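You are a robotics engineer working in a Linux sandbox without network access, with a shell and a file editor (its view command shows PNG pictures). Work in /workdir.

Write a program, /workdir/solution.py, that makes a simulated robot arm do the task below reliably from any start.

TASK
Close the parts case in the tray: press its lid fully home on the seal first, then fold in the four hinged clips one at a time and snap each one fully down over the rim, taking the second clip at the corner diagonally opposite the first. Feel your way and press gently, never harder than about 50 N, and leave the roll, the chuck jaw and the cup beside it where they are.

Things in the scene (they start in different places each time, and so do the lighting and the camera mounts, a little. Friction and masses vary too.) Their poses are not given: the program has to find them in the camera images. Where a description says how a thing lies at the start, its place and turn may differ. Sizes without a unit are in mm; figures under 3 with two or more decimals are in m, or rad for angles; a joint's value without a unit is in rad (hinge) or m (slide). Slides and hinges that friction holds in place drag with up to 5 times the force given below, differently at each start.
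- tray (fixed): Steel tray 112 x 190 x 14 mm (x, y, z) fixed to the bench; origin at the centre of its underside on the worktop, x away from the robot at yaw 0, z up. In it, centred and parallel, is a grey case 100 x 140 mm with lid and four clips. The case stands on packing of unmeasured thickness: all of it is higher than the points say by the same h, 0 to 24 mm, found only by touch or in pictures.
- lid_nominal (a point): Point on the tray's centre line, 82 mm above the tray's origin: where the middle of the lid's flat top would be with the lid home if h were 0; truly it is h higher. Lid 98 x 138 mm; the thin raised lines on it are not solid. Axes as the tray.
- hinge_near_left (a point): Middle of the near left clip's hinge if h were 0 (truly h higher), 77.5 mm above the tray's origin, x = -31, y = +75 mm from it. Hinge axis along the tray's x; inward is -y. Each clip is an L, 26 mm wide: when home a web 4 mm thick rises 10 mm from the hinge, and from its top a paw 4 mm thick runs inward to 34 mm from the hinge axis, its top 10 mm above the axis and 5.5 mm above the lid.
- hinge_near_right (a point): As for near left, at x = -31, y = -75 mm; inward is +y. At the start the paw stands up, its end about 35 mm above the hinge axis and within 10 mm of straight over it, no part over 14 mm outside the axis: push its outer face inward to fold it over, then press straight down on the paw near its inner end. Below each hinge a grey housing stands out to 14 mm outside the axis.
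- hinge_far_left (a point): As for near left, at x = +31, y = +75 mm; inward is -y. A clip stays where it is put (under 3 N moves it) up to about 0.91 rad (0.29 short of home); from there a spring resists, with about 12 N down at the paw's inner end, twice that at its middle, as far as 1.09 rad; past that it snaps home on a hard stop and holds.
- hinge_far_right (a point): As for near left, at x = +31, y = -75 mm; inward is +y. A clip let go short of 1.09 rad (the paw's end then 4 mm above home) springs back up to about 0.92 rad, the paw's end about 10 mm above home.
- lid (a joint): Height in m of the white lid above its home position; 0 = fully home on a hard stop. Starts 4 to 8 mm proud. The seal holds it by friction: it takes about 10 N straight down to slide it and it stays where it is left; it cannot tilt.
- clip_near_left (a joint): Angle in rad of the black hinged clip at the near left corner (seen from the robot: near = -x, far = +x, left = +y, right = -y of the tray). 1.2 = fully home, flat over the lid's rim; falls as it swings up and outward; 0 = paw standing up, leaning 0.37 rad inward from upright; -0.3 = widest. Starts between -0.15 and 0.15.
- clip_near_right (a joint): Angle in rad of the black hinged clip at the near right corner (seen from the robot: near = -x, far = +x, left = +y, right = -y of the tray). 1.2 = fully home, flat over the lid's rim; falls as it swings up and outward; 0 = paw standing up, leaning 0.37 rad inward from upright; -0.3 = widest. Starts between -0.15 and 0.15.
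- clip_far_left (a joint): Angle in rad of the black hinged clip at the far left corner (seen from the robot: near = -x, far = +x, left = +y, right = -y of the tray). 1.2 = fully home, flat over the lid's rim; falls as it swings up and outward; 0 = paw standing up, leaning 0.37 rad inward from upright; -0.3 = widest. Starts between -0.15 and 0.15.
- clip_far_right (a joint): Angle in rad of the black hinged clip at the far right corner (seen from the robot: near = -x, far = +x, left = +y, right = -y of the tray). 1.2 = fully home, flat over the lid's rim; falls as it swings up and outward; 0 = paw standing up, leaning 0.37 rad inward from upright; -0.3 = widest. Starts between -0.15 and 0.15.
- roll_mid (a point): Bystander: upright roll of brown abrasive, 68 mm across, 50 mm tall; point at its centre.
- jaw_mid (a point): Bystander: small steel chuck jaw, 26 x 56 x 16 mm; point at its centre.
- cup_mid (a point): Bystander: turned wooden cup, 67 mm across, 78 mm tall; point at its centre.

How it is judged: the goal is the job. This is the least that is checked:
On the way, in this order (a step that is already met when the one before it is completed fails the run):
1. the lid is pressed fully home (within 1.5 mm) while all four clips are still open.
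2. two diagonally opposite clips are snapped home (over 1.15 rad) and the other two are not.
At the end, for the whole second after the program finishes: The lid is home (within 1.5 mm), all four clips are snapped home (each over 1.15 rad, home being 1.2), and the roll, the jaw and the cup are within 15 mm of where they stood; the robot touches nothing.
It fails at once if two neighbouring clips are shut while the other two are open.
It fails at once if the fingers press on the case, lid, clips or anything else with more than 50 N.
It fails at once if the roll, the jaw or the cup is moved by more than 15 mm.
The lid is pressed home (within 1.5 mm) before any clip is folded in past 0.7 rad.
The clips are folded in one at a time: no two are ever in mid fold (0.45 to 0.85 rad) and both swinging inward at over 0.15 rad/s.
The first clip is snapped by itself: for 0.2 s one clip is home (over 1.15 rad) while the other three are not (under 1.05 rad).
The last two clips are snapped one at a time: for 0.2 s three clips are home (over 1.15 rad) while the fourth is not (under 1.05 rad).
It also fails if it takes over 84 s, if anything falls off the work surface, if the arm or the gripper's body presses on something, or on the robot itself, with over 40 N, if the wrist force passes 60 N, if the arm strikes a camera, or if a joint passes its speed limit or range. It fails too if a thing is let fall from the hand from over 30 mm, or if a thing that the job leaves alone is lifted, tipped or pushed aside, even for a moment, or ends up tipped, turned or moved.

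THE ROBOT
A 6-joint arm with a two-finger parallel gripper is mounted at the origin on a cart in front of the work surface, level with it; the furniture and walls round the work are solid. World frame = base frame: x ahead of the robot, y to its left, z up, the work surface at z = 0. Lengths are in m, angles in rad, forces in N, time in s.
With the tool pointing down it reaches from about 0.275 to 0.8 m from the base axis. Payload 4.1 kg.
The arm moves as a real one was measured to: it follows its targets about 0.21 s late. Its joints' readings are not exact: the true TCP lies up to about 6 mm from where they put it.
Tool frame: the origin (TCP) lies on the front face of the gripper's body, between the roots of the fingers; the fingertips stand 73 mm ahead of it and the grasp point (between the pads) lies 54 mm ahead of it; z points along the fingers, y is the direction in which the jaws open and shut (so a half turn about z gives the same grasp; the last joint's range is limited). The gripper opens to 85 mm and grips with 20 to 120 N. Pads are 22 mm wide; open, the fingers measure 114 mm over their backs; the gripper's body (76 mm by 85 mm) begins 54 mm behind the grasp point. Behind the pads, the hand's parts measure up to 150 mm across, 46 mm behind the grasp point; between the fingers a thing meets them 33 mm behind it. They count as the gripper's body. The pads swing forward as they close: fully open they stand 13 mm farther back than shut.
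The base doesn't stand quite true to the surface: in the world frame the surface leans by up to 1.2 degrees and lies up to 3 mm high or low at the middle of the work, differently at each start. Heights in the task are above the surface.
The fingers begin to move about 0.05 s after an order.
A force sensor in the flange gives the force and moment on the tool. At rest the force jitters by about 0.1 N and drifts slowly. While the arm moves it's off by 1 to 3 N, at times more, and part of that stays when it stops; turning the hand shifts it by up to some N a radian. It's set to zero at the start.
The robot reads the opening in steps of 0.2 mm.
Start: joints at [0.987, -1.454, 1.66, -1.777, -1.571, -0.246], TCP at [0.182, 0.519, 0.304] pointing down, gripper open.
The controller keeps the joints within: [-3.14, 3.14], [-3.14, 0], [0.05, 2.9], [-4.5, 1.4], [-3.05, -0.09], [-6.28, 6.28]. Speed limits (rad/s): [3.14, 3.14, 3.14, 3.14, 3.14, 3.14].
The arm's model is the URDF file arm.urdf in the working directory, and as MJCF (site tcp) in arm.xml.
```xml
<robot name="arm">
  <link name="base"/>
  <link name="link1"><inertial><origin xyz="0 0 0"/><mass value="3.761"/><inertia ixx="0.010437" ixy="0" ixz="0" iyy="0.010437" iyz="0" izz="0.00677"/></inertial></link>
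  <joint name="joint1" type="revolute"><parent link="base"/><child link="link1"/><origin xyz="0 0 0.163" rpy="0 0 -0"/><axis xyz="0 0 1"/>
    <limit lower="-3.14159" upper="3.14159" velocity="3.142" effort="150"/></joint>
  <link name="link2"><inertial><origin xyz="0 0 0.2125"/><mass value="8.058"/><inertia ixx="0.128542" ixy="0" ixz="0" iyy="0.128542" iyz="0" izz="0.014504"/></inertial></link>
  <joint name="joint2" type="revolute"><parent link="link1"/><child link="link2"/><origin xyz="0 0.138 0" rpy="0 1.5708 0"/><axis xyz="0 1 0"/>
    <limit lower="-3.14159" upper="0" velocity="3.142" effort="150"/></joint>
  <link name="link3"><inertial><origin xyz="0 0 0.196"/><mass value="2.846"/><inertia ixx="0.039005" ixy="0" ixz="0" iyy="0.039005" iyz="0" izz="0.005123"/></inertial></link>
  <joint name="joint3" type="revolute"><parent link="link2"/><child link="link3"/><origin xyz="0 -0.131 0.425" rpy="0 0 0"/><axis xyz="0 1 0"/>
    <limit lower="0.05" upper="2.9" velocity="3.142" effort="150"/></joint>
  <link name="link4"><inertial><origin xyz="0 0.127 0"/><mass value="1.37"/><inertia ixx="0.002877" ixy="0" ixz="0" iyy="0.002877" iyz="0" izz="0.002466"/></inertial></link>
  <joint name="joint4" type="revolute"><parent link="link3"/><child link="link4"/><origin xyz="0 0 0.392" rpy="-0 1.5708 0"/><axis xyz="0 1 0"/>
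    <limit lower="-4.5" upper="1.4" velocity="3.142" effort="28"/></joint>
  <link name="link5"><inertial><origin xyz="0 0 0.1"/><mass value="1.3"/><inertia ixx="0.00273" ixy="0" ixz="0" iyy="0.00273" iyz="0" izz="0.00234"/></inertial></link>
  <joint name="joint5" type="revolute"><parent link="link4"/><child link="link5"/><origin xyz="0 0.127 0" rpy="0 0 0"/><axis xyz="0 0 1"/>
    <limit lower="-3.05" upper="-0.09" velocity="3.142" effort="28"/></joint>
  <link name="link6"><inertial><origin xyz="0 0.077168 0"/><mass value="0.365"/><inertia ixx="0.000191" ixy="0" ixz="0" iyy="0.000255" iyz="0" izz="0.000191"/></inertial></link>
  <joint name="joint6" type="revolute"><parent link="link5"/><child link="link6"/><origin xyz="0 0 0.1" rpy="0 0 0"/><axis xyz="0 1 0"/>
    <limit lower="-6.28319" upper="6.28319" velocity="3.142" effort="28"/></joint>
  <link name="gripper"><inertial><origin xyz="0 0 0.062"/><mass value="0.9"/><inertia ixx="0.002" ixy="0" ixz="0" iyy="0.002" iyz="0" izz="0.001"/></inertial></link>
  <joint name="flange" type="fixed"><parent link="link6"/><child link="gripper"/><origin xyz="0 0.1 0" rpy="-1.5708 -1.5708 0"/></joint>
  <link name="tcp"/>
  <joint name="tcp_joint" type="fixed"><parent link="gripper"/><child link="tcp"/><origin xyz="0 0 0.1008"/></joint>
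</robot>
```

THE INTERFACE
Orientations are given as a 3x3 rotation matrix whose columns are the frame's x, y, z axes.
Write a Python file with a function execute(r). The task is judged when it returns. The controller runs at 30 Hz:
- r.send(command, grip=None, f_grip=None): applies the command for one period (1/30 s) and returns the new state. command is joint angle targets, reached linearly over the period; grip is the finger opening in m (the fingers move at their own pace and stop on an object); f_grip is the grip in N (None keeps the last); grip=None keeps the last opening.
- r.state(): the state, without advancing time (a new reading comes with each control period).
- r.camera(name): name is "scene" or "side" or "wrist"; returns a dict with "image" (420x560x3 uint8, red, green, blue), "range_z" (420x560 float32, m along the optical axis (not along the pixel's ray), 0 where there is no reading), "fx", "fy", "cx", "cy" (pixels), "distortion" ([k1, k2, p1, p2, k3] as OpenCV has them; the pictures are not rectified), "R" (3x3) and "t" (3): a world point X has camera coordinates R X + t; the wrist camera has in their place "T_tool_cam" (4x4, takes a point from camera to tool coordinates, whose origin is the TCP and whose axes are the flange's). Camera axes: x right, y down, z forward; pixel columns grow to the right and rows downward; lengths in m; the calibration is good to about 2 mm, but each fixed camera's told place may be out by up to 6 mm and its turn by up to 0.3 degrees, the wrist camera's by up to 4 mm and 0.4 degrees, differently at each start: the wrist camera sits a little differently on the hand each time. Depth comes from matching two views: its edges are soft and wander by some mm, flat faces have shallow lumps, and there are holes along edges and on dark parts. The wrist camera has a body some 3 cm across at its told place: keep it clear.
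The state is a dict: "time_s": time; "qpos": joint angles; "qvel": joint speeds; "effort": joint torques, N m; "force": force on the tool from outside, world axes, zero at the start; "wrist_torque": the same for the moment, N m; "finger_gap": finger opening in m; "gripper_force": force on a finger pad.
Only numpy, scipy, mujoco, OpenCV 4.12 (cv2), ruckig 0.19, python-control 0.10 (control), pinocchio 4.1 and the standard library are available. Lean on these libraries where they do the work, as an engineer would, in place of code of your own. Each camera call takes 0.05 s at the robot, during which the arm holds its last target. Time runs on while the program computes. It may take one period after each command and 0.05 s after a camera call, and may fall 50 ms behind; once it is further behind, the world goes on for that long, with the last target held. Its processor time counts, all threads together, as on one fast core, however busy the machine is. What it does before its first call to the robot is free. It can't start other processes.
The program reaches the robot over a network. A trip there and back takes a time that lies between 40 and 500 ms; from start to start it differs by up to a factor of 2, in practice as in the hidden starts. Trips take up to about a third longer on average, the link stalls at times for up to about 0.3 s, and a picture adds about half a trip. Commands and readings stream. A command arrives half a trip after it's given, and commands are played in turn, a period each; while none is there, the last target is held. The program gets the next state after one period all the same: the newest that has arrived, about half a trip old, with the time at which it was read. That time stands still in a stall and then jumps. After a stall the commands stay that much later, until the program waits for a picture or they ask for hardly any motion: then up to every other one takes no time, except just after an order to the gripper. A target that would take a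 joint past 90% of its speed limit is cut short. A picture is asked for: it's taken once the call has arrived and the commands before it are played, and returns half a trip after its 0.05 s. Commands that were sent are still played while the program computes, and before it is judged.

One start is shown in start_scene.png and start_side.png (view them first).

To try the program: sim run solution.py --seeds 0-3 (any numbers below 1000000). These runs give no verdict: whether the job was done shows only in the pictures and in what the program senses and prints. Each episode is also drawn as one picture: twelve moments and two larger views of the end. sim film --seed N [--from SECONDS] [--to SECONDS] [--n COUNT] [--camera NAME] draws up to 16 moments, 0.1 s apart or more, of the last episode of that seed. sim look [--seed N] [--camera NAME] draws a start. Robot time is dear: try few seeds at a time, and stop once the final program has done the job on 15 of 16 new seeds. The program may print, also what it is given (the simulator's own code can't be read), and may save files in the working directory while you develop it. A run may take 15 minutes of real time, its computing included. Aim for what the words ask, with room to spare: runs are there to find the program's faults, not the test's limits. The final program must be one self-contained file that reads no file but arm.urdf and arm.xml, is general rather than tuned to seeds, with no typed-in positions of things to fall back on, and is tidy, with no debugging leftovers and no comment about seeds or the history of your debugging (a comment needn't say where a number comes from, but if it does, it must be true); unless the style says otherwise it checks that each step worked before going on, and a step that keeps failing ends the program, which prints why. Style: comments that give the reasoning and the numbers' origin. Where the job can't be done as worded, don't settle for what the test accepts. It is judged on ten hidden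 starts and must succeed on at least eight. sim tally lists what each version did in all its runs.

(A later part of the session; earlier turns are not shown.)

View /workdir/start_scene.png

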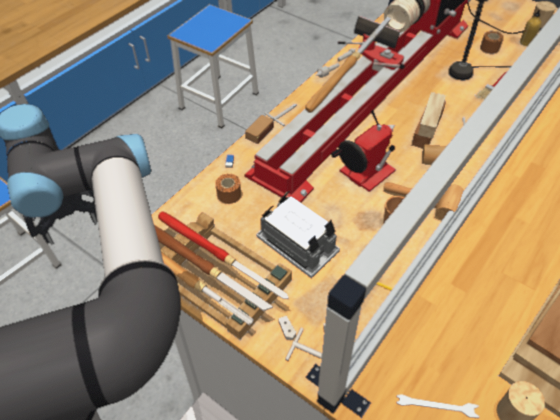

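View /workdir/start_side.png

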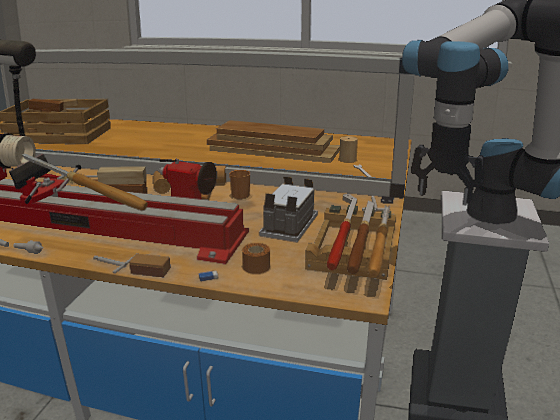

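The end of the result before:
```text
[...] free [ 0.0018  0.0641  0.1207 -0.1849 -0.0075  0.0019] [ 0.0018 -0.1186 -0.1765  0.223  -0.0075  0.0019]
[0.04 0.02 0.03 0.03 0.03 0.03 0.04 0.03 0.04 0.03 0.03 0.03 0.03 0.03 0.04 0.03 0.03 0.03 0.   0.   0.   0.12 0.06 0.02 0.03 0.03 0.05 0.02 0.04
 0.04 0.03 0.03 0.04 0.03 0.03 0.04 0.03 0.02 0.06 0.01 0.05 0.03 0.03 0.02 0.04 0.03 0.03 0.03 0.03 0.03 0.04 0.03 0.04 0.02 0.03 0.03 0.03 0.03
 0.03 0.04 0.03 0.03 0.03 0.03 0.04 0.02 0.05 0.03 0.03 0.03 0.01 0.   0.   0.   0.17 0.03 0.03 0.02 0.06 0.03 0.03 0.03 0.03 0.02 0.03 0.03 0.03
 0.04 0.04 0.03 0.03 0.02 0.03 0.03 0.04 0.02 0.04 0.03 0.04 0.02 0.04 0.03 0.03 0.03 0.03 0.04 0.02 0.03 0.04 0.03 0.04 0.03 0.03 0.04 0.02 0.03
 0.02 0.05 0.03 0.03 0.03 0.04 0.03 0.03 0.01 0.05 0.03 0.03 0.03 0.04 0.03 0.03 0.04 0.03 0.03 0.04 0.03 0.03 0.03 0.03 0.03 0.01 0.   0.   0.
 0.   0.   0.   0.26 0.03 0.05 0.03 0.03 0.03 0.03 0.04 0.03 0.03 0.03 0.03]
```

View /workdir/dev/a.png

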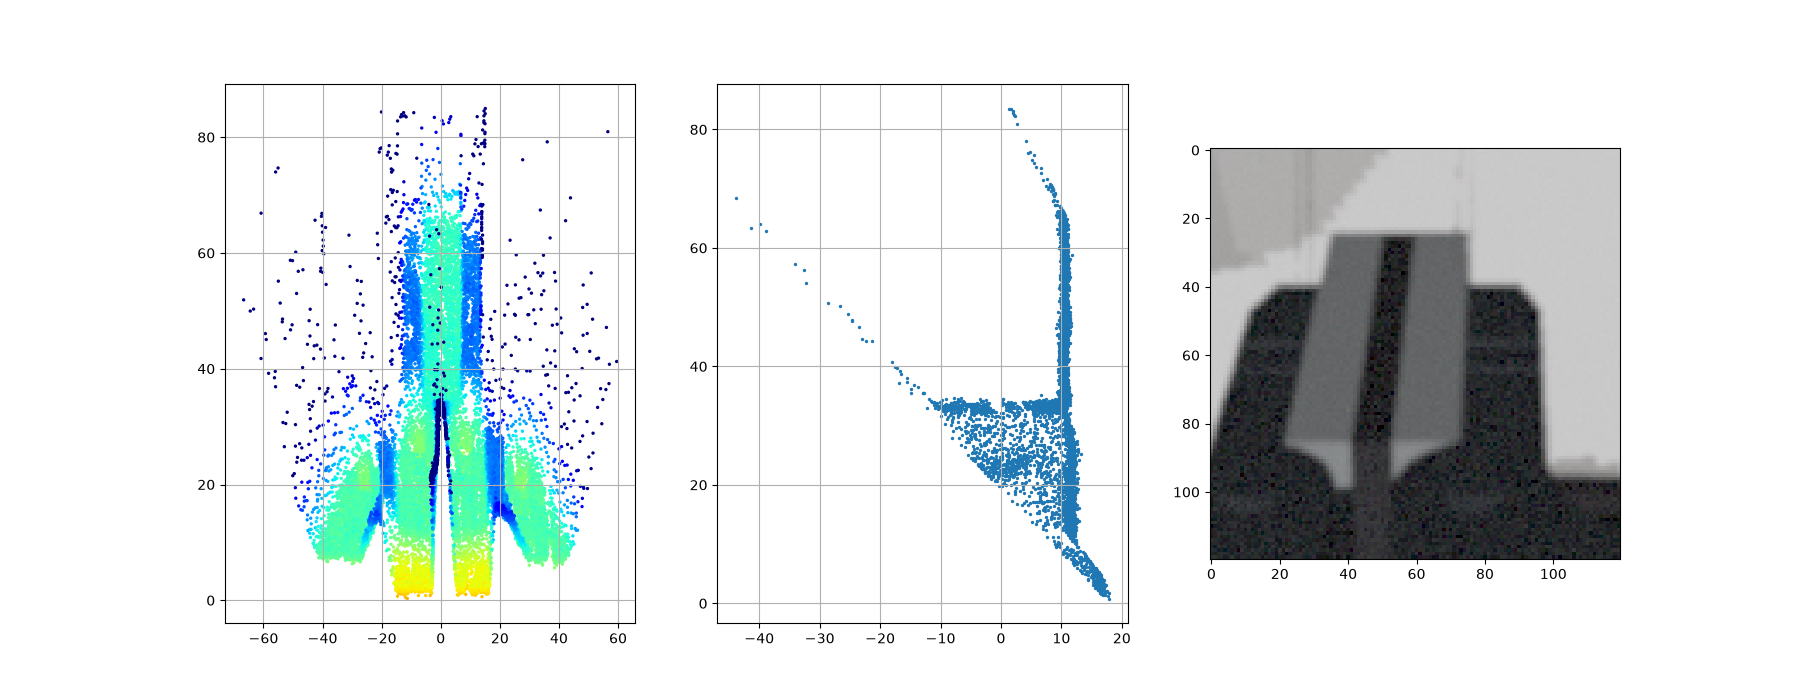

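```bash
cd /workdir; cat > solution.py <<'E'
"""Close the parts case: press the lid home, then fold and snap the four clips.

The scene camera finds the lid roughly, the wrist camera fixes its place and
turn, and pressing it home gives its height.  All pushing is done with one edge
of the shut fingertips.  Units are m, rad, N and s; geometry and forces come
from the task description unless a comment says otherwise.
"""
from dataclasses import dataclass

import cv2
import mujoco
import numpy as np
from ruckig import InputParameter, Ruckig, Trajectory
from scipy.spatial.transform import Rotation

# ---- Robot
DT = 1 / 30
TIP = 0.073                 # shut fingertips, ahead of the TCP
PAD_HALF = 0.011            # half the pads' width, along the tool's x
GRIP_FORCE = 20.0           # the least there is: the fingers only hold each other
# Joint servo stiffness in N m/rad, measured as change of torque over position
# error while pressing on the lid.  The last joint took no load there and is
# assumed to be like the other two wrist joints.
SERVO_STIFFNESS = np.array([6000.0, 6000.0, 6000.0, 1200.0, 1200.0, 1200.0])

# ---- Case.  Its frame has the tray's axes and its origin in the middle of the
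# lid's top.
LID_SIZE = np.array([0.098, 0.138])
LID_HEIGHTS = (0.070, 0.135)    # 82 mm + packing 0..24 + proud 4..8, with room for
                                # the bench's lean and the cameras' errors
HINGE_X, HINGE_Y = 0.031, 0.075
HINGE_Z = 0.0775 - 0.082        # hinge axis, from the top of the lid when home
PAW_ABOVE_LID = 0.0055          # top of a clip that is home
NEAR, FAR, LEFT, RIGHT = -1, 1, 1, -1
# The second clip is diagonally opposite the first; doing the two left ones in a
# row saves turning the hand once.
CLIPS = (("near right", NEAR, RIGHT), ("far left", FAR, LEFT),
         ("near left", NEAR, LEFT), ("far right", FAR, RIGHT))

# A rail runs along the bench to the right of the case, at the height of the
# arm's wrist, which would hit it if the hand stood upright over a right clip.
# The fingertips are 274 mm from the wrist, so leaning 0.5 rad to the left moves
# the wrist 130 mm away.  It also leaves the pads' inner edge lowest, and that is
# the edge which pushes.
LEAN = {LEFT: 0.0, RIGHT: 0.5}

# ---- Path of the pushing edge round a hinge, as (inward, up) from its axis.
# An open paw reaches 35 mm up and at most 14 mm out.  The edge meets it 24 mm up
# and then stays about 29 mm from the axis: near the paw's end, where the spring
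# is easiest to beat, but 6 mm short of slipping off it.
ABOVE_OPEN = (-0.022, 0.058)
BEHIND_PAW = (-0.022, 0.024)
FOLDING = (0.016, 0.024)
FOLDED = (0.020, 0.021)         # clip at about 0.75 rad, short of the spring (0.91)
ABOVE_SHUT = (0.024, 0.058)
# From FOLDED the paw's arc runs 7 mm inward while it sinks 11 mm.  Following it
# keeps the pads' friction from holding the clip back.
SNAP_SLOPE = 0.65
SNAP_TRAVEL = 0.015             # 4 mm past home, which is still above the lid

# ---- Forces.  The lid needs about 10 N and a clip about 15 N where the edge
# bears on it.  Friction may be higher, so further tries push harder, but all
# stay under the 50 N allowed.
PUSHES = (30.0, 38.0, 44.0)
FORCE_LIMIT = 48.0
MOVE_FORCE_LIMIT = 28.0         # folding takes at most 5 x 3 N; more is a collision
TOUCH_FORCE = 4.0               # above the sensor's 1 to 3 N error in motion

UP = np.array([0.0, 0.0, 1.0])
# Fingers down, tool x (the camera's side) to the left.  The jaws then open along
# the hinges, so that pushing a clip inward cannot swing the fingers.
HAND_DOWN = np.array([[0.0, 1.0, 0.0], [1.0, 0.0, 0.0], [0.0, 0.0, -1.0]])


class StepFailed(Exception):
    """A step did not work; the message says why."""


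@dataclass
class Case:
    origin: np.ndarray
    axes: np.ndarray

    def hand_pose(self, point, side):
        """Fingertip pose that puts the edge used on `side` at a case-frame point."""
        rot = self.axes @ Rotation.from_rotvec([-LEAN[side], 0, 0]).as_matrix() @ HAND_DOWN
        return self.origin + self.axes @ point + side * PAD_HALF * rot[:, 0], rot

    def clip_pose(self, end, side, waypoint):
        inward, up = waypoint
        return self.hand_pose([end * HINGE_X, side * (HINGE_Y - inward), HINGE_Z + up], side)


@dataclass
class Press:
    """What a press felt: depth reached and force met, one entry per period."""
    depths: np.ndarray
    forces: np.ndarray
    stopped: bool               # it ended standing against something


class Arm:
    """Motion of the point midway between the shut fingertips."""

    def __init__(self, robot):
        self.robot = robot
        self.model = mujoco.MjModel.from_xml_path("arm.xml")
        self.data = mujoco.MjData(self.model)
        self.state = robot.state()
        self.target = np.array(self.state["qpos"])
        self.force_zero = np.zeros(3)
        self.grip = None

    def pose(self, q):
        self.data.qpos[:] = q
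        mujoco.mj_kinematics(self.model, self.data)
        tcp = self.data.site("tcp")
        rot = tcp.xmat.reshape(3, 3).copy()
        return tcp.xpos + TIP * rot[:, 2], rot

    def jacobian(self, q):
        tip, _ = self.pose(q)
        mujoco.mj_comPos(self.model, self.data)
        jac = np.zeros((6, 6))
        mujoco.mj_jac(self.model, self.data, jac[:3], jac[3:], tip, self.model.body("gripper").id)
        return jac

    def joints_for(self, tip, rot):
        """Newton steps from the last target, which is always close by."""
        q = self.target.copy()
        for _ in range(20):
            at, turned = self.pose(q)
            error = np.r_[tip - at, Rotation.from_matrix(rot @ turned.T).as_rotvec()]
            if np.abs(error).max() < 1e-6:
                return q
            q += np.linalg.solve(self.jacobian(q), error)
        raise StepFailed(f"the arm cannot reach {tip.round(3)}")

    def send(self, q):
        self.target = q
        self.state = self.robot.send(q, self.grip, GRIP_FORCE)

    def force(self):
        return self.state["force"] - self.force_zero

    def settle(self):
        """Wait, in free air, until the arm has caught up; then zero the force."""
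        for _ in range(round(2.5 / DT)):
            self.send(self.target)
            if np.abs(self.state["qpos"] - self.target).max() < 5e-4:
                self.force_zero = np.array(self.state["force"])
                return
        raise StepFailed("the arm did not reach its target")

    def move(self, tip, rot, speed=0.25, guarded=True):
        """Move in a straight line; if guarded, give up on meeting resistance."""
        start, start_rot = self.pose(self.target)
        turn = Rotation.from_matrix(rot @ start_rot.T).as_rotvec()
        # A turn counts as the way the wrist, some 0.3 m behind the tips, swings.
        length = max(np.linalg.norm(tip - start), 0.3 * np.linalg.norm(turn), 1e-4)
        request, profile = InputParameter(1), Trajectory(1)
        request.current_position, request.target_position = [0.0], [length]
        request.max_velocity, request.max_acceleration, request.max_jerk = [speed], [0.6], [5.0]
        Ruckig(1).calculate(request, profile)
        for t in np.arange(DT, profile.duration + DT, DT):
            share = profile.at_time(min(t, profile.duration))[0][0] / length
            self.send(self.joints_for(start + share * (tip - start),
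                                      Rotation.from_rotvec(share * turn).as_matrix() @ start_rot))
            felt = np.linalg.norm(self.force())
            if guarded and felt > MOVE_FORCE_LIMIT:
                raise StepFailed(f"met {felt:.0f} N where the way should be free")

    def lift(self, height):
        """Rise straight up.  Unguarded, as late readings still show the last press."""
        tip, rot = self.pose(self.target)
        self.move(tip + height * UP, rot, speed=0.1, guarded=False)

    def press(self, start, rot, push, travel, drift=np.zeros(3)):
        """Sink from `start` by at most `travel`, pushing down with at most `push`.

        Readings and motion together come some 0.35 s late and the arm yields only
        1 mm to 15 N (both measured), so stopping on a force reading would
        overshoot.  Instead, each target is the depth the arm was last seen at plus
        the servo deflection that makes `push`.  Late readings then only slow the
        press, and on a hard stop it comes to rest at that force.  `drift` is the
        sideways motion per unit of depth.
        """
        times, depths, forces = [], [], []
        stopped = False
        for step in range(round(8.0 / DT)):
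            depth = max(0.0, start[2] - self.pose(self.state["qpos"])[0][2])
            times.append(self.state["time_s"])
            depths.append(depth)
            forces.append(self.force()[2])
            if np.linalg.norm(self.force()) > FORCE_LIMIT:
                raise StepFailed(f"the force passed {FORCE_LIMIT:.0f} N")
            # Loaded and still for 0.4 s of the robot's own clock, which a stalled
            # link cannot fake.
            since = np.searchsorted(times, times[-1] - 0.4) - 1
            stopped = (since >= 0 and min(forces[since:]) > 0.75 * push
                       and depth - depths[since] < 1e-4)
            if stopped or depth > travel:
                break
            q = self.joints_for(start + depth * (drift - UP), rot)
            ramp = min(1.0, step * DT / 0.4)    # over one delay, for an even speed
            self.send(q + self.jacobian(q)[:3].T @ (-ramp * push * UP) / SERVO_STIFFNESS)
        return Press(np.array(depths), np.array(forces), stopped)

    def look(self):
        """Wrist picture taken at rest, with the camera's world rotation and place."""
        self.settle()
        shot = self.robot.camera("wrist")
        self.state = self.robot.state()
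        tip, rot = self.pose(self.state["qpos"])
        mount = shot["T_tool_cam"]
        return shot, rot @ mount[:3, :3], tip + rot @ (mount[:3, 3] - [0, 0, TIP])


# ---------------------------------------------------------------- seeing

def point_cloud(shot, rot, place):
    """A 3-D point per pixel (NaN without depth) for a camera at the given pose."""
    depth = np.where(shot["range_z"] > 0, shot["range_z"], np.nan)
    rows, cols = depth.shape
    pixels = np.dstack(np.meshgrid(np.arange(cols), np.arange(rows))).astype(np.float32)
    lens = np.array([[shot["fx"], 0, shot["cx"]], [0, shot["fy"], shot["cy"]], [0, 0, 1]])
    rays = cv2.undistortPoints(pixels.reshape(-1, 1, 2), lens, shot["distortion"])
    rays = np.dstack([rays.reshape(rows, cols, 2), np.ones((rows, cols))])
    return (rays * depth[..., None]) @ rot.T + place


def largest_blob(mask):
    count, labels, stats, _ = cv2.connectedComponentsWithStats(mask.astype(np.uint8))
    if count < 2:
        raise StepFailed("nothing in the picture looks like the lid")
    return labels == 1 + np.argmax(stats[1:, cv2.CC_STAT_AREA])


def lid_rectangle(xy, tolerance):
    """Centre and leftward long axis of the points' outline, if it is lid-sized."""
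    corners = cv2.boxPoints(cv2.minAreaRect((1000 * xy).astype(np.float32))).astype(float) / 1000
    short, long = sorted((corners[1] - corners[0], corners[2] - corners[1]), key=np.linalg.norm)
    size = np.linalg.norm([short, long], axis=1)
    if np.abs(size - LID_SIZE).max() > tolerance:
        raise StepFailed(f"what looks like the lid measures {(1000 * size).round()} mm")
    return corners.mean(axis=0), np.copysign(1, long[1]) * long / size[1]


def case_from(origin, left, normal):
    x = np.cross(np.r_[left, 0.0], normal)
    x /= np.linalg.norm(x)
    return Case(origin, np.column_stack([x, np.cross(normal, x), normal]))


def find_case_roughly(robot):
    """The lid is the only broad, pale surface at its height within reach."""
    shot = robot.camera("scene")
    cloud = point_cloud(shot, shot["R"].T, -shot["R"].T @ shot["t"])
    _, saturation, value = cv2.split(cv2.cvtColor(shot["image"], cv2.COLOR_RGB2HSV))
    reach = np.hypot(cloud[..., 0], cloud[..., 1])
    points = cloud[(saturation < 70) & (value > 110) & (reach > 0.275) & (reach < 0.8)
                   & (cloud[..., 2] > LID_HEIGHTS[0]) & (cloud[..., 2] < LID_HEIGHTS[1])]
    # Plan view in 4 mm cells.  Opening it with a 60 mm disc wipes out narrow
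    # things, such as the lathe's ways, and keeps the 98 mm wide lid.
    cells = tuple(((points[:, :2] + 0.8) / 0.004).astype(int).T)
    plan = np.zeros((401, 401), np.uint8)
    plan[cells] = 1
    plan = cv2.morphologyEx(plan, cv2.MORPH_CLOSE, np.ones((3, 3), np.uint8))
    plan = cv2.morphologyEx(plan, cv2.MORPH_OPEN, cv2.getStructuringElement(cv2.MORPH_ELLIPSE, (15, 15)))
    lid = points[largest_blob(plan)[cells]]
    centre, left = lid_rectangle(lid[:, :2], tolerance=0.035)   # depth smears at this range
    return case_from(np.r_[centre, np.median(lid[:, 2])], left, UP)


def find_case_closely(arm, rough):
    """Fit the lid's plane and outline, looking down between the open fingers."""
    # With the tips 130 mm up the whole lid is in view and the wrist is above the rail.
    arm.move(rough.origin + 0.13 * UP, rough.axes @ HAND_DOWN, speed=0.35)
    shot, rot, place = arm.look()
    cloud = point_cloud(shot, rot, place)
    local = (cloud - rough.origin) @ rough.axes
    middle = (np.abs(local) < [0.030, 0.045, 0.020]).all(axis=-1)
    if middle.sum() < 1000:
        raise StepFailed("the wrist camera does not see the lid where the scene camera did")
    middle &= np.abs(local[..., 2] - np.median(local[middle, 2])) < 0.004
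    anchor = cloud[middle].mean(axis=0)
    normal = np.linalg.svd(cloud[middle] - anchor, full_matrices=False)[2][2]
    normal *= np.sign(normal[2])
    # The clips cross the lid's plane too, but are far darker than any shadow on it.
    grey = shot["image"].mean(axis=-1)
    top = (np.abs((cloud - anchor) @ normal) < 0.003) & (grey > 0.35 * np.median(grey[middle]))
    top = largest_blob(cv2.morphologyEx(top.astype(np.uint8), cv2.MORPH_OPEN, np.ones((3, 3), np.uint8)))
    centre, left = lid_rectangle(cloud[top][:, :2], tolerance=0.008)
    height = anchor[2] - normal[:2] @ (centre - anchor[:2]) / normal[2]
    return case_from(np.r_[centre, height], left, normal)


def camera_mount_error(arm):
    """How far too far along the tool's x the wrist camera sees things.

    That is the direction in which the edge must hit a paw within a few mm.  The
    shut pads serve as a gauge: their side truly lies at x = PAD_HALF.
    """
    shot = arm.look()[0]
    if arm.state["finger_gap"] > 0.003:
        raise StepFailed("the fingers did not shut")
    mount = shot["T_tool_cam"]
    offsets = point_cloud(shot, mount[:3, :3], mount[:3, 3]) - [PAD_HALF, 0.0, TIP - 0.021]
    on_pads = (np.abs(offsets) < [0.008, 0.005, 0.009]).all(axis=-1)
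    if on_pads.sum() < 50:
        raise StepFailed("the wrist camera does not see the pads")
    return np.median(offsets[on_pads, 0])


def paw_height(arm, case, end, side):
    """Height of a paw's middle over the lid next to it, from one wrist picture."""
    local = (point_cloud(*arm.look()) - case.origin) @ case.axes
    along = end * local[..., 0] - HINGE_X
    inward = HINGE_Y - side * local[..., 1]
    low = np.abs(local[..., 2]) < 0.025         # leaves out the fingers and the bench
    paw = low & (np.abs(along) < 0.008) & (np.abs(inward - 0.020) < 0.005)
    lid = low & (np.abs(along + 0.026) < 0.006) & (np.abs(inward - 0.026) < 0.011)
    if min(paw.sum(), lid.sum()) < 20:
        return np.nan
    return np.median(local[paw, 2]) - np.median(local[lid, 2])


# ---------------------------------------------------------------- doing

def retried(step, *args):
    """Repeat a step that only looks, since a picture may be a poor one."""
    for _ in range(2):
        try:
            return step(*args)
        except StepFailed as why:
            print(f"Looking again: {why}")
    return step(*args)


def press_lid(arm, case):
    """Press the lid home; return the case with its origin at the height felt."""
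    # 10 mm of air covers the camera's and the arm's errors in height.
    start, rot = case.hand_pose([0, 0, 0.010], RIGHT)
    arm.move(start, rot, speed=0.1)
    arm.settle()
    depths, forces = np.empty(0), np.empty(0)
    for push in PUSHES:
        press = arm.press(start, rot, push, travel=0.030)
        depths, forces = np.r_[depths, press.depths], np.r_[forces, press.forces]
        if not press.stopped:
            continue
        # The lid starts at least 4 mm proud.  It is home if it slid, and now
        # bears clearly more than it did while sliding; otherwise it may be stuck.
        touch = depths[forces < TOUCH_FORCE].max()
        slid = depths[-1] - touch
        sliding = (depths > touch + 0.001) & (depths < depths[-1] - 0.001)
        if slid > 0.003 and sliding.any() and forces[-1] > np.median(forces[sliding]) + 4.0:
            print(f"Lid home: slid {1000 * slid:.1f} mm at {np.median(forces[sliding]):.0f} N, "
                  f"then stood firm at {forces[-1]:.0f} N")
            return Case(case.origin + (0.010 - depths[-1]) * UP, case.axes)
    raise StepFailed(f"the lid did not slide to a hard stop under {PUSHES[-1]:.0f} N")


def snap_clip(arm, case, name, end, side):
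    """Fold one clip in, press it home, and check it by touch and by sight."""
    for push in PUSHES:
        arm.move(*case.clip_pose(end, side, ABOVE_OPEN))
        arm.move(*case.clip_pose(end, side, BEHIND_PAW), speed=0.06)
        arm.settle()
        arm.move(*case.clip_pose(end, side, FOLDING), speed=0.025)
        start, rot = case.clip_pose(end, side, FOLDED)
        arm.move(start, rot, speed=0.015)
        press = arm.press(start, rot, push, SNAP_TRAVEL, -side * SNAP_SLOPE * case.axes[:, 1])
        felt = HINGE_Z + FOLDED[1] - press.depths[-1]
        arm.move(*case.clip_pose(end, side, ABOVE_SHUT), speed=0.1, guarded=False)
        seen = paw_height(arm, case, end, side)
        # Let go, a paw is either home or has sprung back, which puts its middle
        # 6 mm higher; half of that is the tolerance.
        home = press.stopped and abs(seen - PAW_ABOVE_LID) < 0.003
        print(f"Clip {name} {'home' if home else 'not home'}: {press.forces[-1]:.0f} N, paw felt "
              f"{1000 * felt:.1f} mm and seen {1000 * seen:.1f} mm above the lid")
        if home:
            return
    raise StepFailed(f"the {name} clip did not snap home in {len(PUSHES)} tries")


def close_case(arm):
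    rough = retried(find_case_roughly, arm.robot)
    case = retried(find_case_closely, arm, rough)
    arm.grip = 0.0
    clear_of_paws = [0, 0, HINGE_Z + ABOVE_OPEN[1]]
    arm.move(*case.hand_pose(clear_of_paws, RIGHT), speed=0.15)
    # When the lid was measured, the tool's x lay along the rough frame's y.
    case.origin -= retried(camera_mount_error, arm) * rough.axes[:, 1]
    case = press_lid(arm, case)
    arm.move(*case.hand_pose(clear_of_paws, RIGHT), speed=0.1, guarded=False)
    arm.settle()
    for clip in CLIPS:
        snap_clip(arm, case, *clip)


def execute(r):
    arm = Arm(r)
    try:
        close_case(arm)
        print("The case is closed.")
    except StepFailed as why:
        print(f"Stopped: {why}")
        arm.lift(0.04)
E
cat > dev/run.sh <<'E'
cd /workdir; cat solution.py dev/log.py > dev/logged.py; sim run dev/logged.py --seeds $1
E
cat > dev/t.py <<'E'
import sys;sys.path.insert(0,'.')
from solution import *
import pickle,glob,time
S,C=pickle.load(open('dev/L_adde9895.pkl','rb'))
class R:
    def state(s): return S[0][1]
    def camera(s,n): return C[0][1]
t=time.time();rough=find_case_roughly(R());print(rough,time.time()-t)
a=Arm(R());a.move=lambda *x,**k:0
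def mk(i):
    def look():
        n,shot,st,k=C[i];a.state=st;tip,rot=a.pose(st['qpos']);m=shot['T_tool_cam']
        return shot, rot @ m[:3, :3], tip + rot @ (m[:3, 3] - [0, 0, TIP])
    a.look=look
mk(1);c=find_case_closely(a,rough);print(c);mk(2);print(camera_mount_error(a))
E
python dev/t.py
```

```text
Case(origin=array([0.598547  , 0.17698255, 0.10036581]), axes=array([[ 0.99336232,  0.11502738,  0.        ],
       [-0.11502738,  0.99336232,  0.        ],
       [ 0.        , -0.        ,  1.        ]])) 0.0458676815032959
Case(origin=array([0.59312817, 0.1700578 , 0.10264603]), axes=array([[ 9.83656227e-01,  1.79769223e-01,  1.01712150e-02],
       [-1.79754178e-01,  9.83708677e-01, -2.38194681e-03],
       [-1.04337131e-02,  5.14698427e-04,  9.99945435e-01]]))
-0.0004764774478183166
```

```bash
cd /workdir; python - <<'E'
s=open('solution.py').read()
s=s.replace("""    depths, forces = np.empty(0), np.empty(0)
""","""    depths, forces, touch = np.empty(0), np.empty(0), None
""")
s=s.replace("""press.forces]
        if not press.stopped:""","""press.forces]
        if touch is None:       # later tries start on the lid
            touch = depths[forces < TOUCH_FORCE].max()
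        if not press.stopped:""")
s=s.replace("""        touch = depths[forces < TOUCH_FORCE].max()
        slid""","""        slid""")
open('solution.py','w').write(s)
E
cat > dev/plot.py <<'E'
import sys;sys.path.insert(0,'.')
from solution import *
import pickle, matplotlib.pyplot as plt
fs=sys.argv[1:]
f,ax=plt.subplots(2*len(fs),1,figsize=(18,6*len(fs)))
for k,fn in enumerate(fs):
    S,C=pickle.load(open(fn,'rb'))
    class R:
        def state(s): return S[0][1]
    a=Arm(R());t=[s['time_s'] for q,s in S]
    ax[2*k].plot(t,[s['force'] for q,s in S]);ax[2*k].grid()
    z=np.array([a.pose(s['qpos'])[0][2]*1e3 for q,s in S])
    ax[2*k+1].plot(t,z,t,[a.pose(q)[0][2]*1e3 for q,s in S]);ax[2*k+1].set_ylim(z.min()-5,z.min()+35);ax[2*k+1].grid()
plt.tight_layout();plt.savefig('dev/a.png')
E
bash dev/run.sh 6
```

```text
seed 6: ran (49.05 s, 0.07 s of it while the program computed)
  peaks (forces smoothed over 0.04 s; joint_speed as a share of its limit): {'wrist_N': 45.62, 'joint_speed': 0.24}
  printed:
    Lid home: slid 6.8 mm at 12 N, then stood firm at 38 N
    Clip near right home: 38 N, paw felt 5.2 mm and seen 5.7 mm above the lid
    Clip far left home: 35 N, paw felt 7.8 mm and seen 5.8 mm above the lid
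    Clip near left home: 35 N, paw felt 7.8 mm and seen 5.9 mm above the lid
    Clip far right home: 37 N, paw felt 5.1 mm and seen 5.6 mm above the lid
    The case is closed.
    log dev/L_adde9895.pkl
seed 6 drawn, picture: /workdir/pics/film_6_6.png
1 run
```

```bash
cd /workdir; python dev/plot.py dev/L_adde9895.pkl
```

View /workdir/dev/a.png

View /workdir/pics/film_6_6.png

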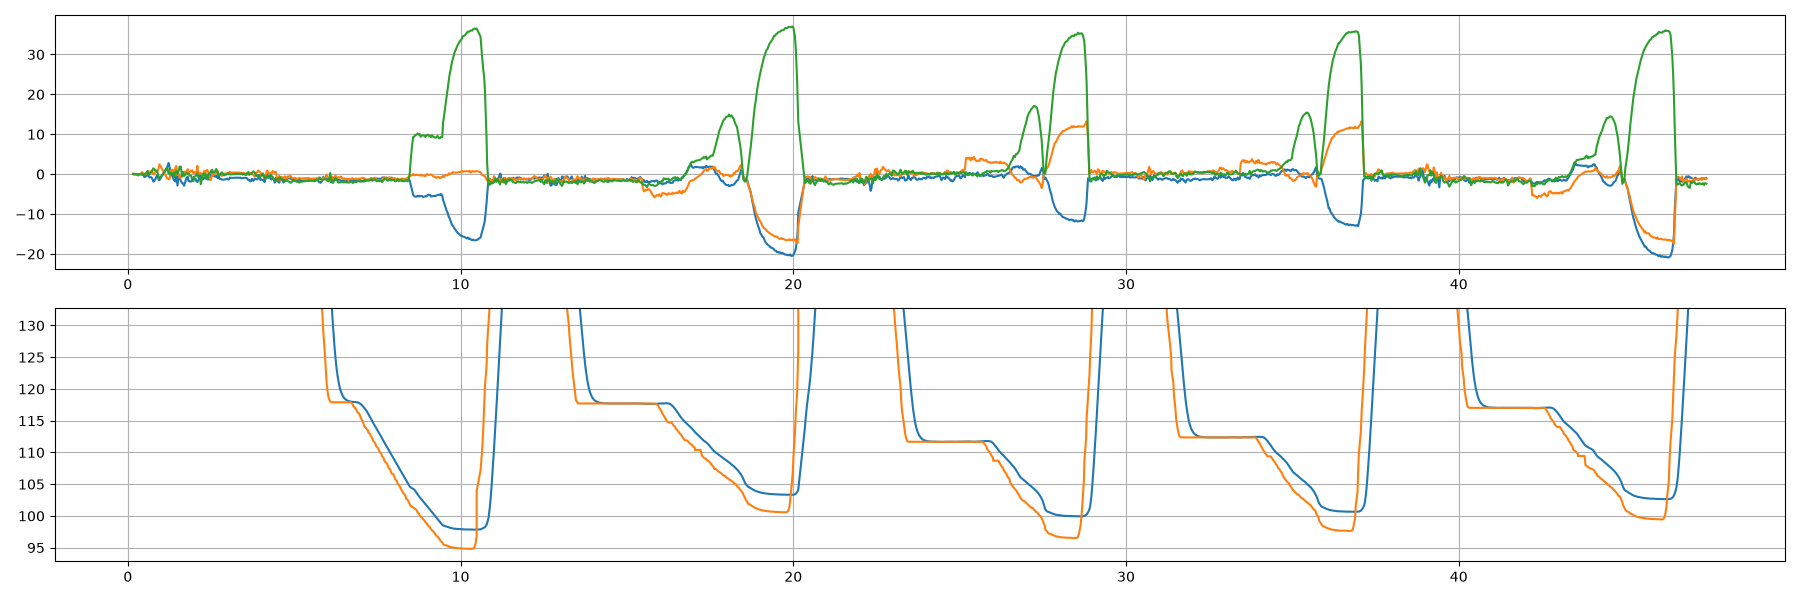

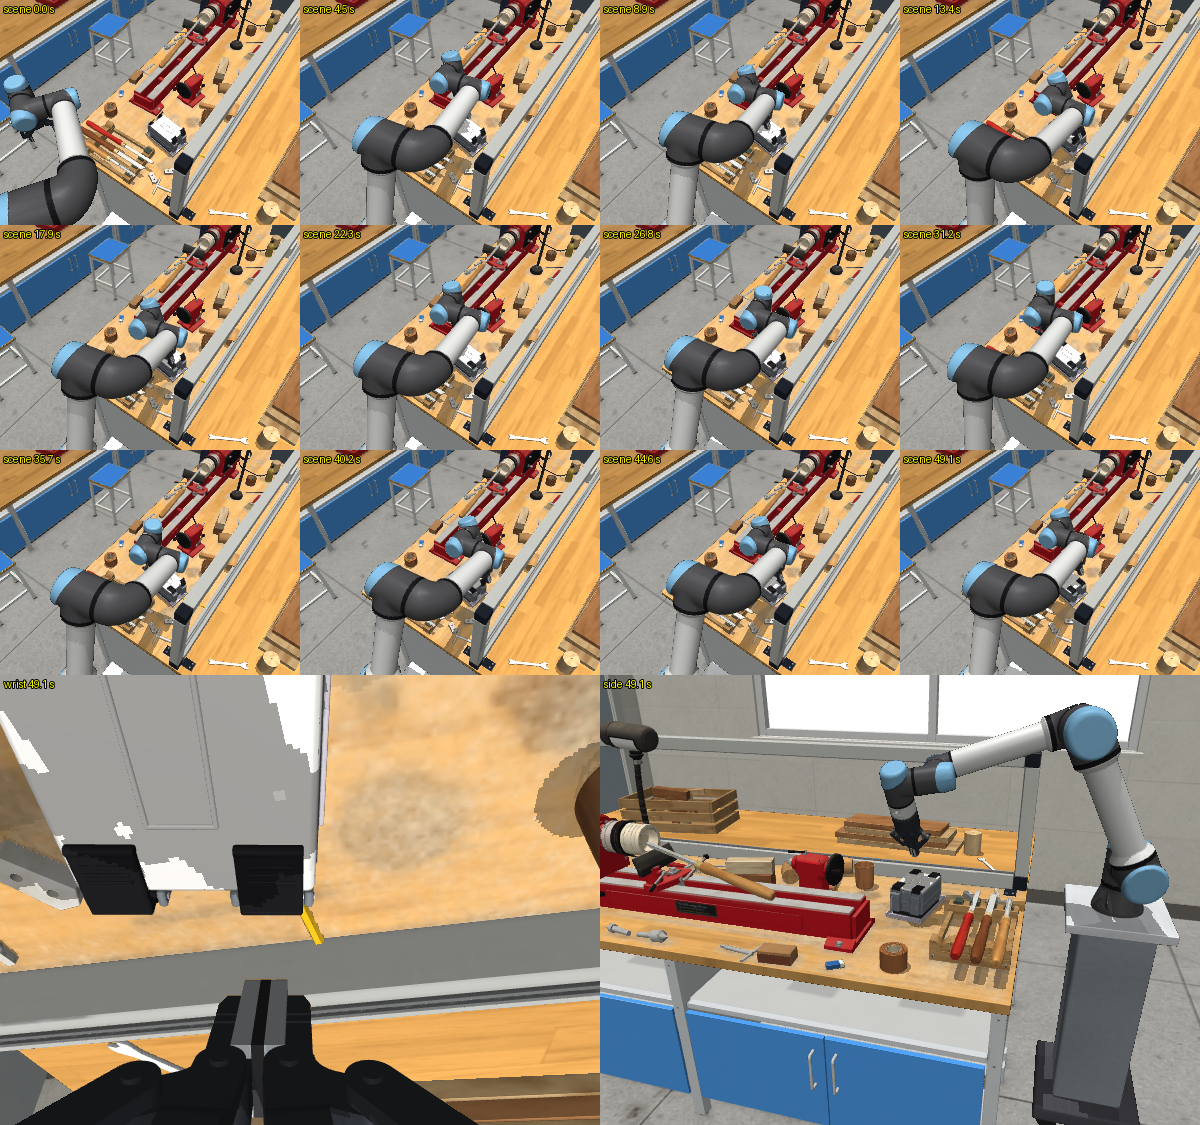

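```bash
cd /workdir; python - <<'E'
s=open('solution.py').read()
a=s.index("        Readings and motion together come"); b=s.index("        times, depths, forces = [], [], []")
s=s[:a]+'''        Readings and motion together come some 0.35 s late and the arm yields only
        1 mm to 15 N (both measured), so stopping on a force reading would
        overshoot.  Instead, each target leads the depth last read by only as much
        as would raise the force to `push` if a hard stop were right there.  Late
        readings then merely slow the press.  The joints' sag under the load already
        felt is added back, or the tips would drag sideways as well.
        `drift` is the sideways motion per unit of depth.
        """
        way = drift - UP
        jac = self.jacobian(self.target)[:3]
        sag = jac.T / SERVO_STIFFNESS[:, None]              # joint angles per N at the tips
        stiffness = -np.linalg.solve(jac @ sag, way)[2]     # N down per m of lead
'''+s[b:]
a=s.index("            q = self.joints_for(start + depth * (drift"); b=s.index("        return Press(np")
s=s[:a]+'''            ramp = min(1.0, step * DT / 0.4)    # over one delay, for an even speed
            lead = ramp * (push - forces[-1]) / stiffness
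            self.send(self.joints_for(start + (depth + lead) * way, rot) - sag @ UP * forces[-1])
'''+s[b:]
open('solution.py','w').write(s)
E
bash dev/run.sh 6-8
```

```text
seed 6: ran (51.51 s, 0.06 s of it while the program computed)
  peaks (forces smoothed over 0.04 s; joint_speed as a share of its limit): {'wrist_N': 34.97, 'joint_speed': 0.24}
  printed:
    Lid home: slid 6.8 mm at 11 N, then stood firm at 31 N
    Clip near right home: 32 N, paw felt 5.2 mm and seen 5.5 mm above the lid
    Clip far left home: 31 N, paw felt 7.7 mm and seen 5.9 mm above the lid
    Clip near left home: 31 N, paw felt 7.7 mm and seen 5.8 mm above the lid
    Clip far right home: 33 N, paw felt 5.1 mm and seen 5.5 mm above the lid
    The case is closed.
    log dev/L_adde9895.pkl
seed 7: ran (53.91 s, 0.07 s of it while the program computed)
  peaks (forces smoothed over 0.04 s; joint_speed as a share of its limit): {'wrist_N': 35.28, 'joint_speed': 0.27}
  printed:
    Lid home: slid 8.2 mm at 10 N, then stood firm at 29 N
    Clip near right home: 30 N, paw felt 5.5 mm and seen 5.4 mm above the lid
    Clip far left home: 34 N, paw felt 7.3 mm and seen 5.8 mm above the lid
    Clip near left home: 34 N, paw felt 7.7 mm and seen 5.7 mm above the lid
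    Clip far right home: 31 N, paw felt 5.1 mm and seen 5.3 mm above the lid
    The case is closed.
    log dev/L_4a1143d0.pkl
seed 8: ran (53.79 s, 0.06 s of it while the program computed)
  peaks (forces smoothed over 0.04 s; joint_speed as a share of its limit): {'wrist_N': 34.9, 'joint_speed': 0.3}
  printed:
    Lid home: slid 6.6 mm at 11 N, then stood firm at 31 N
    Clip near right home: 32 N, paw felt 5.4 mm and seen 5.5 mm above the lid
    Clip far left home: 33 N, paw felt 7.4 mm and seen 5.7 mm above the lid
    Clip near left home: 32 N, paw felt 7.7 mm and seen 5.7 mm above the lid
    Clip far right home: 31 N, paw felt 5.1 mm and seen 5.6 mm above the lid
    The case is closed.
    log dev/L_1694095a.pkl
seed 6 drawn, picture: /workdir/pics/film_9_6.png
seed 7 drawn, picture: /workdir/pics/film_9_7.png
seed 8 drawn, picture: /workdir/pics/film_9_8.png
3 run
```

```bash
cd /workdir; python - <<'E'
s=open('solution.py').read()
s=s.replace('''LEAN = {LEFT: 0.0, RIGHT: 0.5}
''','''LEAN = {LEFT: 0.0, RIGHT: 0.5}
# Leaning, the tips touch 2 mm later than a sharp edge would (measured by
# pressing on the same surfaces both ways).
EDGE_SHORTFALL = {LEFT: 0.0, RIGHT: 0.002}
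''')
s=s.replace('''        return self.origin + self.axes @ point + side * PAD_HALF * rot[:, 0], rot
''','''        edge = self.origin + self.axes @ point - EDGE_SHORTFALL[side] * UP
        return edge + side * PAD_HALF * rot[:, 0], rot
''')
open('solution.py','w').write(s)
E
cat > dev/clear.py <<'E'
import sys;sys.path.insert(0,'.')
from solution import *
import pickle,glob
from scipy.spatial import cKDTree
for fn in sys.argv[1:]:
    S,C=pickle.load(open(fn,'rb'))
    class R:
        def state(s): return S[0][1]
        def camera(s,n): return C[0][1]
    a=Arm(R());sh=C[0][1];P=point_cloud(sh,sh['R'].T,-sh['R'].T@sh['t']).reshape(-1,3)
    P=P[(P[:,0]>.27)&(P[:,0]<.9)&(P[:,2]>.38)&(P[:,2]<.46)&(P[:,1]<-.03)&(P[:,1]>-.15)]
    edge=np.percentile(P[:,1],95);top=np.percentile(P[:,2],90);best=(9,)
    for q,s in S[::3]:
        a.pose(s['qpos']);b=a.data.body('link4');A=b.xmat.reshape(3,3)
        W=np.vstack([[b.xpos+A@[0,u,0] for u in(-.02,.05)],np.linspace(a.data.body('link3').xpos,b.xpos,15)]);W=W[W[:,0]>.22]
        if len(W)==0: continue
        d=np.hypot(np.maximum(W[:,1]-edge,0),np.maximum(np.maximum(W[:,2]-top,top-.045-W[:,2]),0)).min()-.04
        best=min(best,(d,s['time_s']))
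    c=find_case_roughly(R())
    print(fn,'lid',c.origin.round(3),'yaw %.2f'%np.arctan2(c.axes[1,0],c.axes[0,0]),'rail',round(edge,3),round(top,3),'clear %.3f at %.1f'%best)
E
python dev/clear.py dev/L_*; python dev/plot.py dev/L_4a1143d0.pkl dev/L_1694095a.pkl
```

View /workdir/dev/a.png

```text
dev/L_1694095a.pkl lid [0.599 0.296 0.098] yaw 0.17 rail -0.051 0.443 clear 0.107 at 45.0
dev/L_4a1143d0.pkl lid [0.577 0.206 0.09 ] yaw -0.07 rail -0.059 0.437 clear 0.077 at 44.5
dev/L_adde9895.pkl lid [0.599 0.177 0.1  ] yaw -0.12 rail -0.05 0.449 clear 0.044 at 41.9
```

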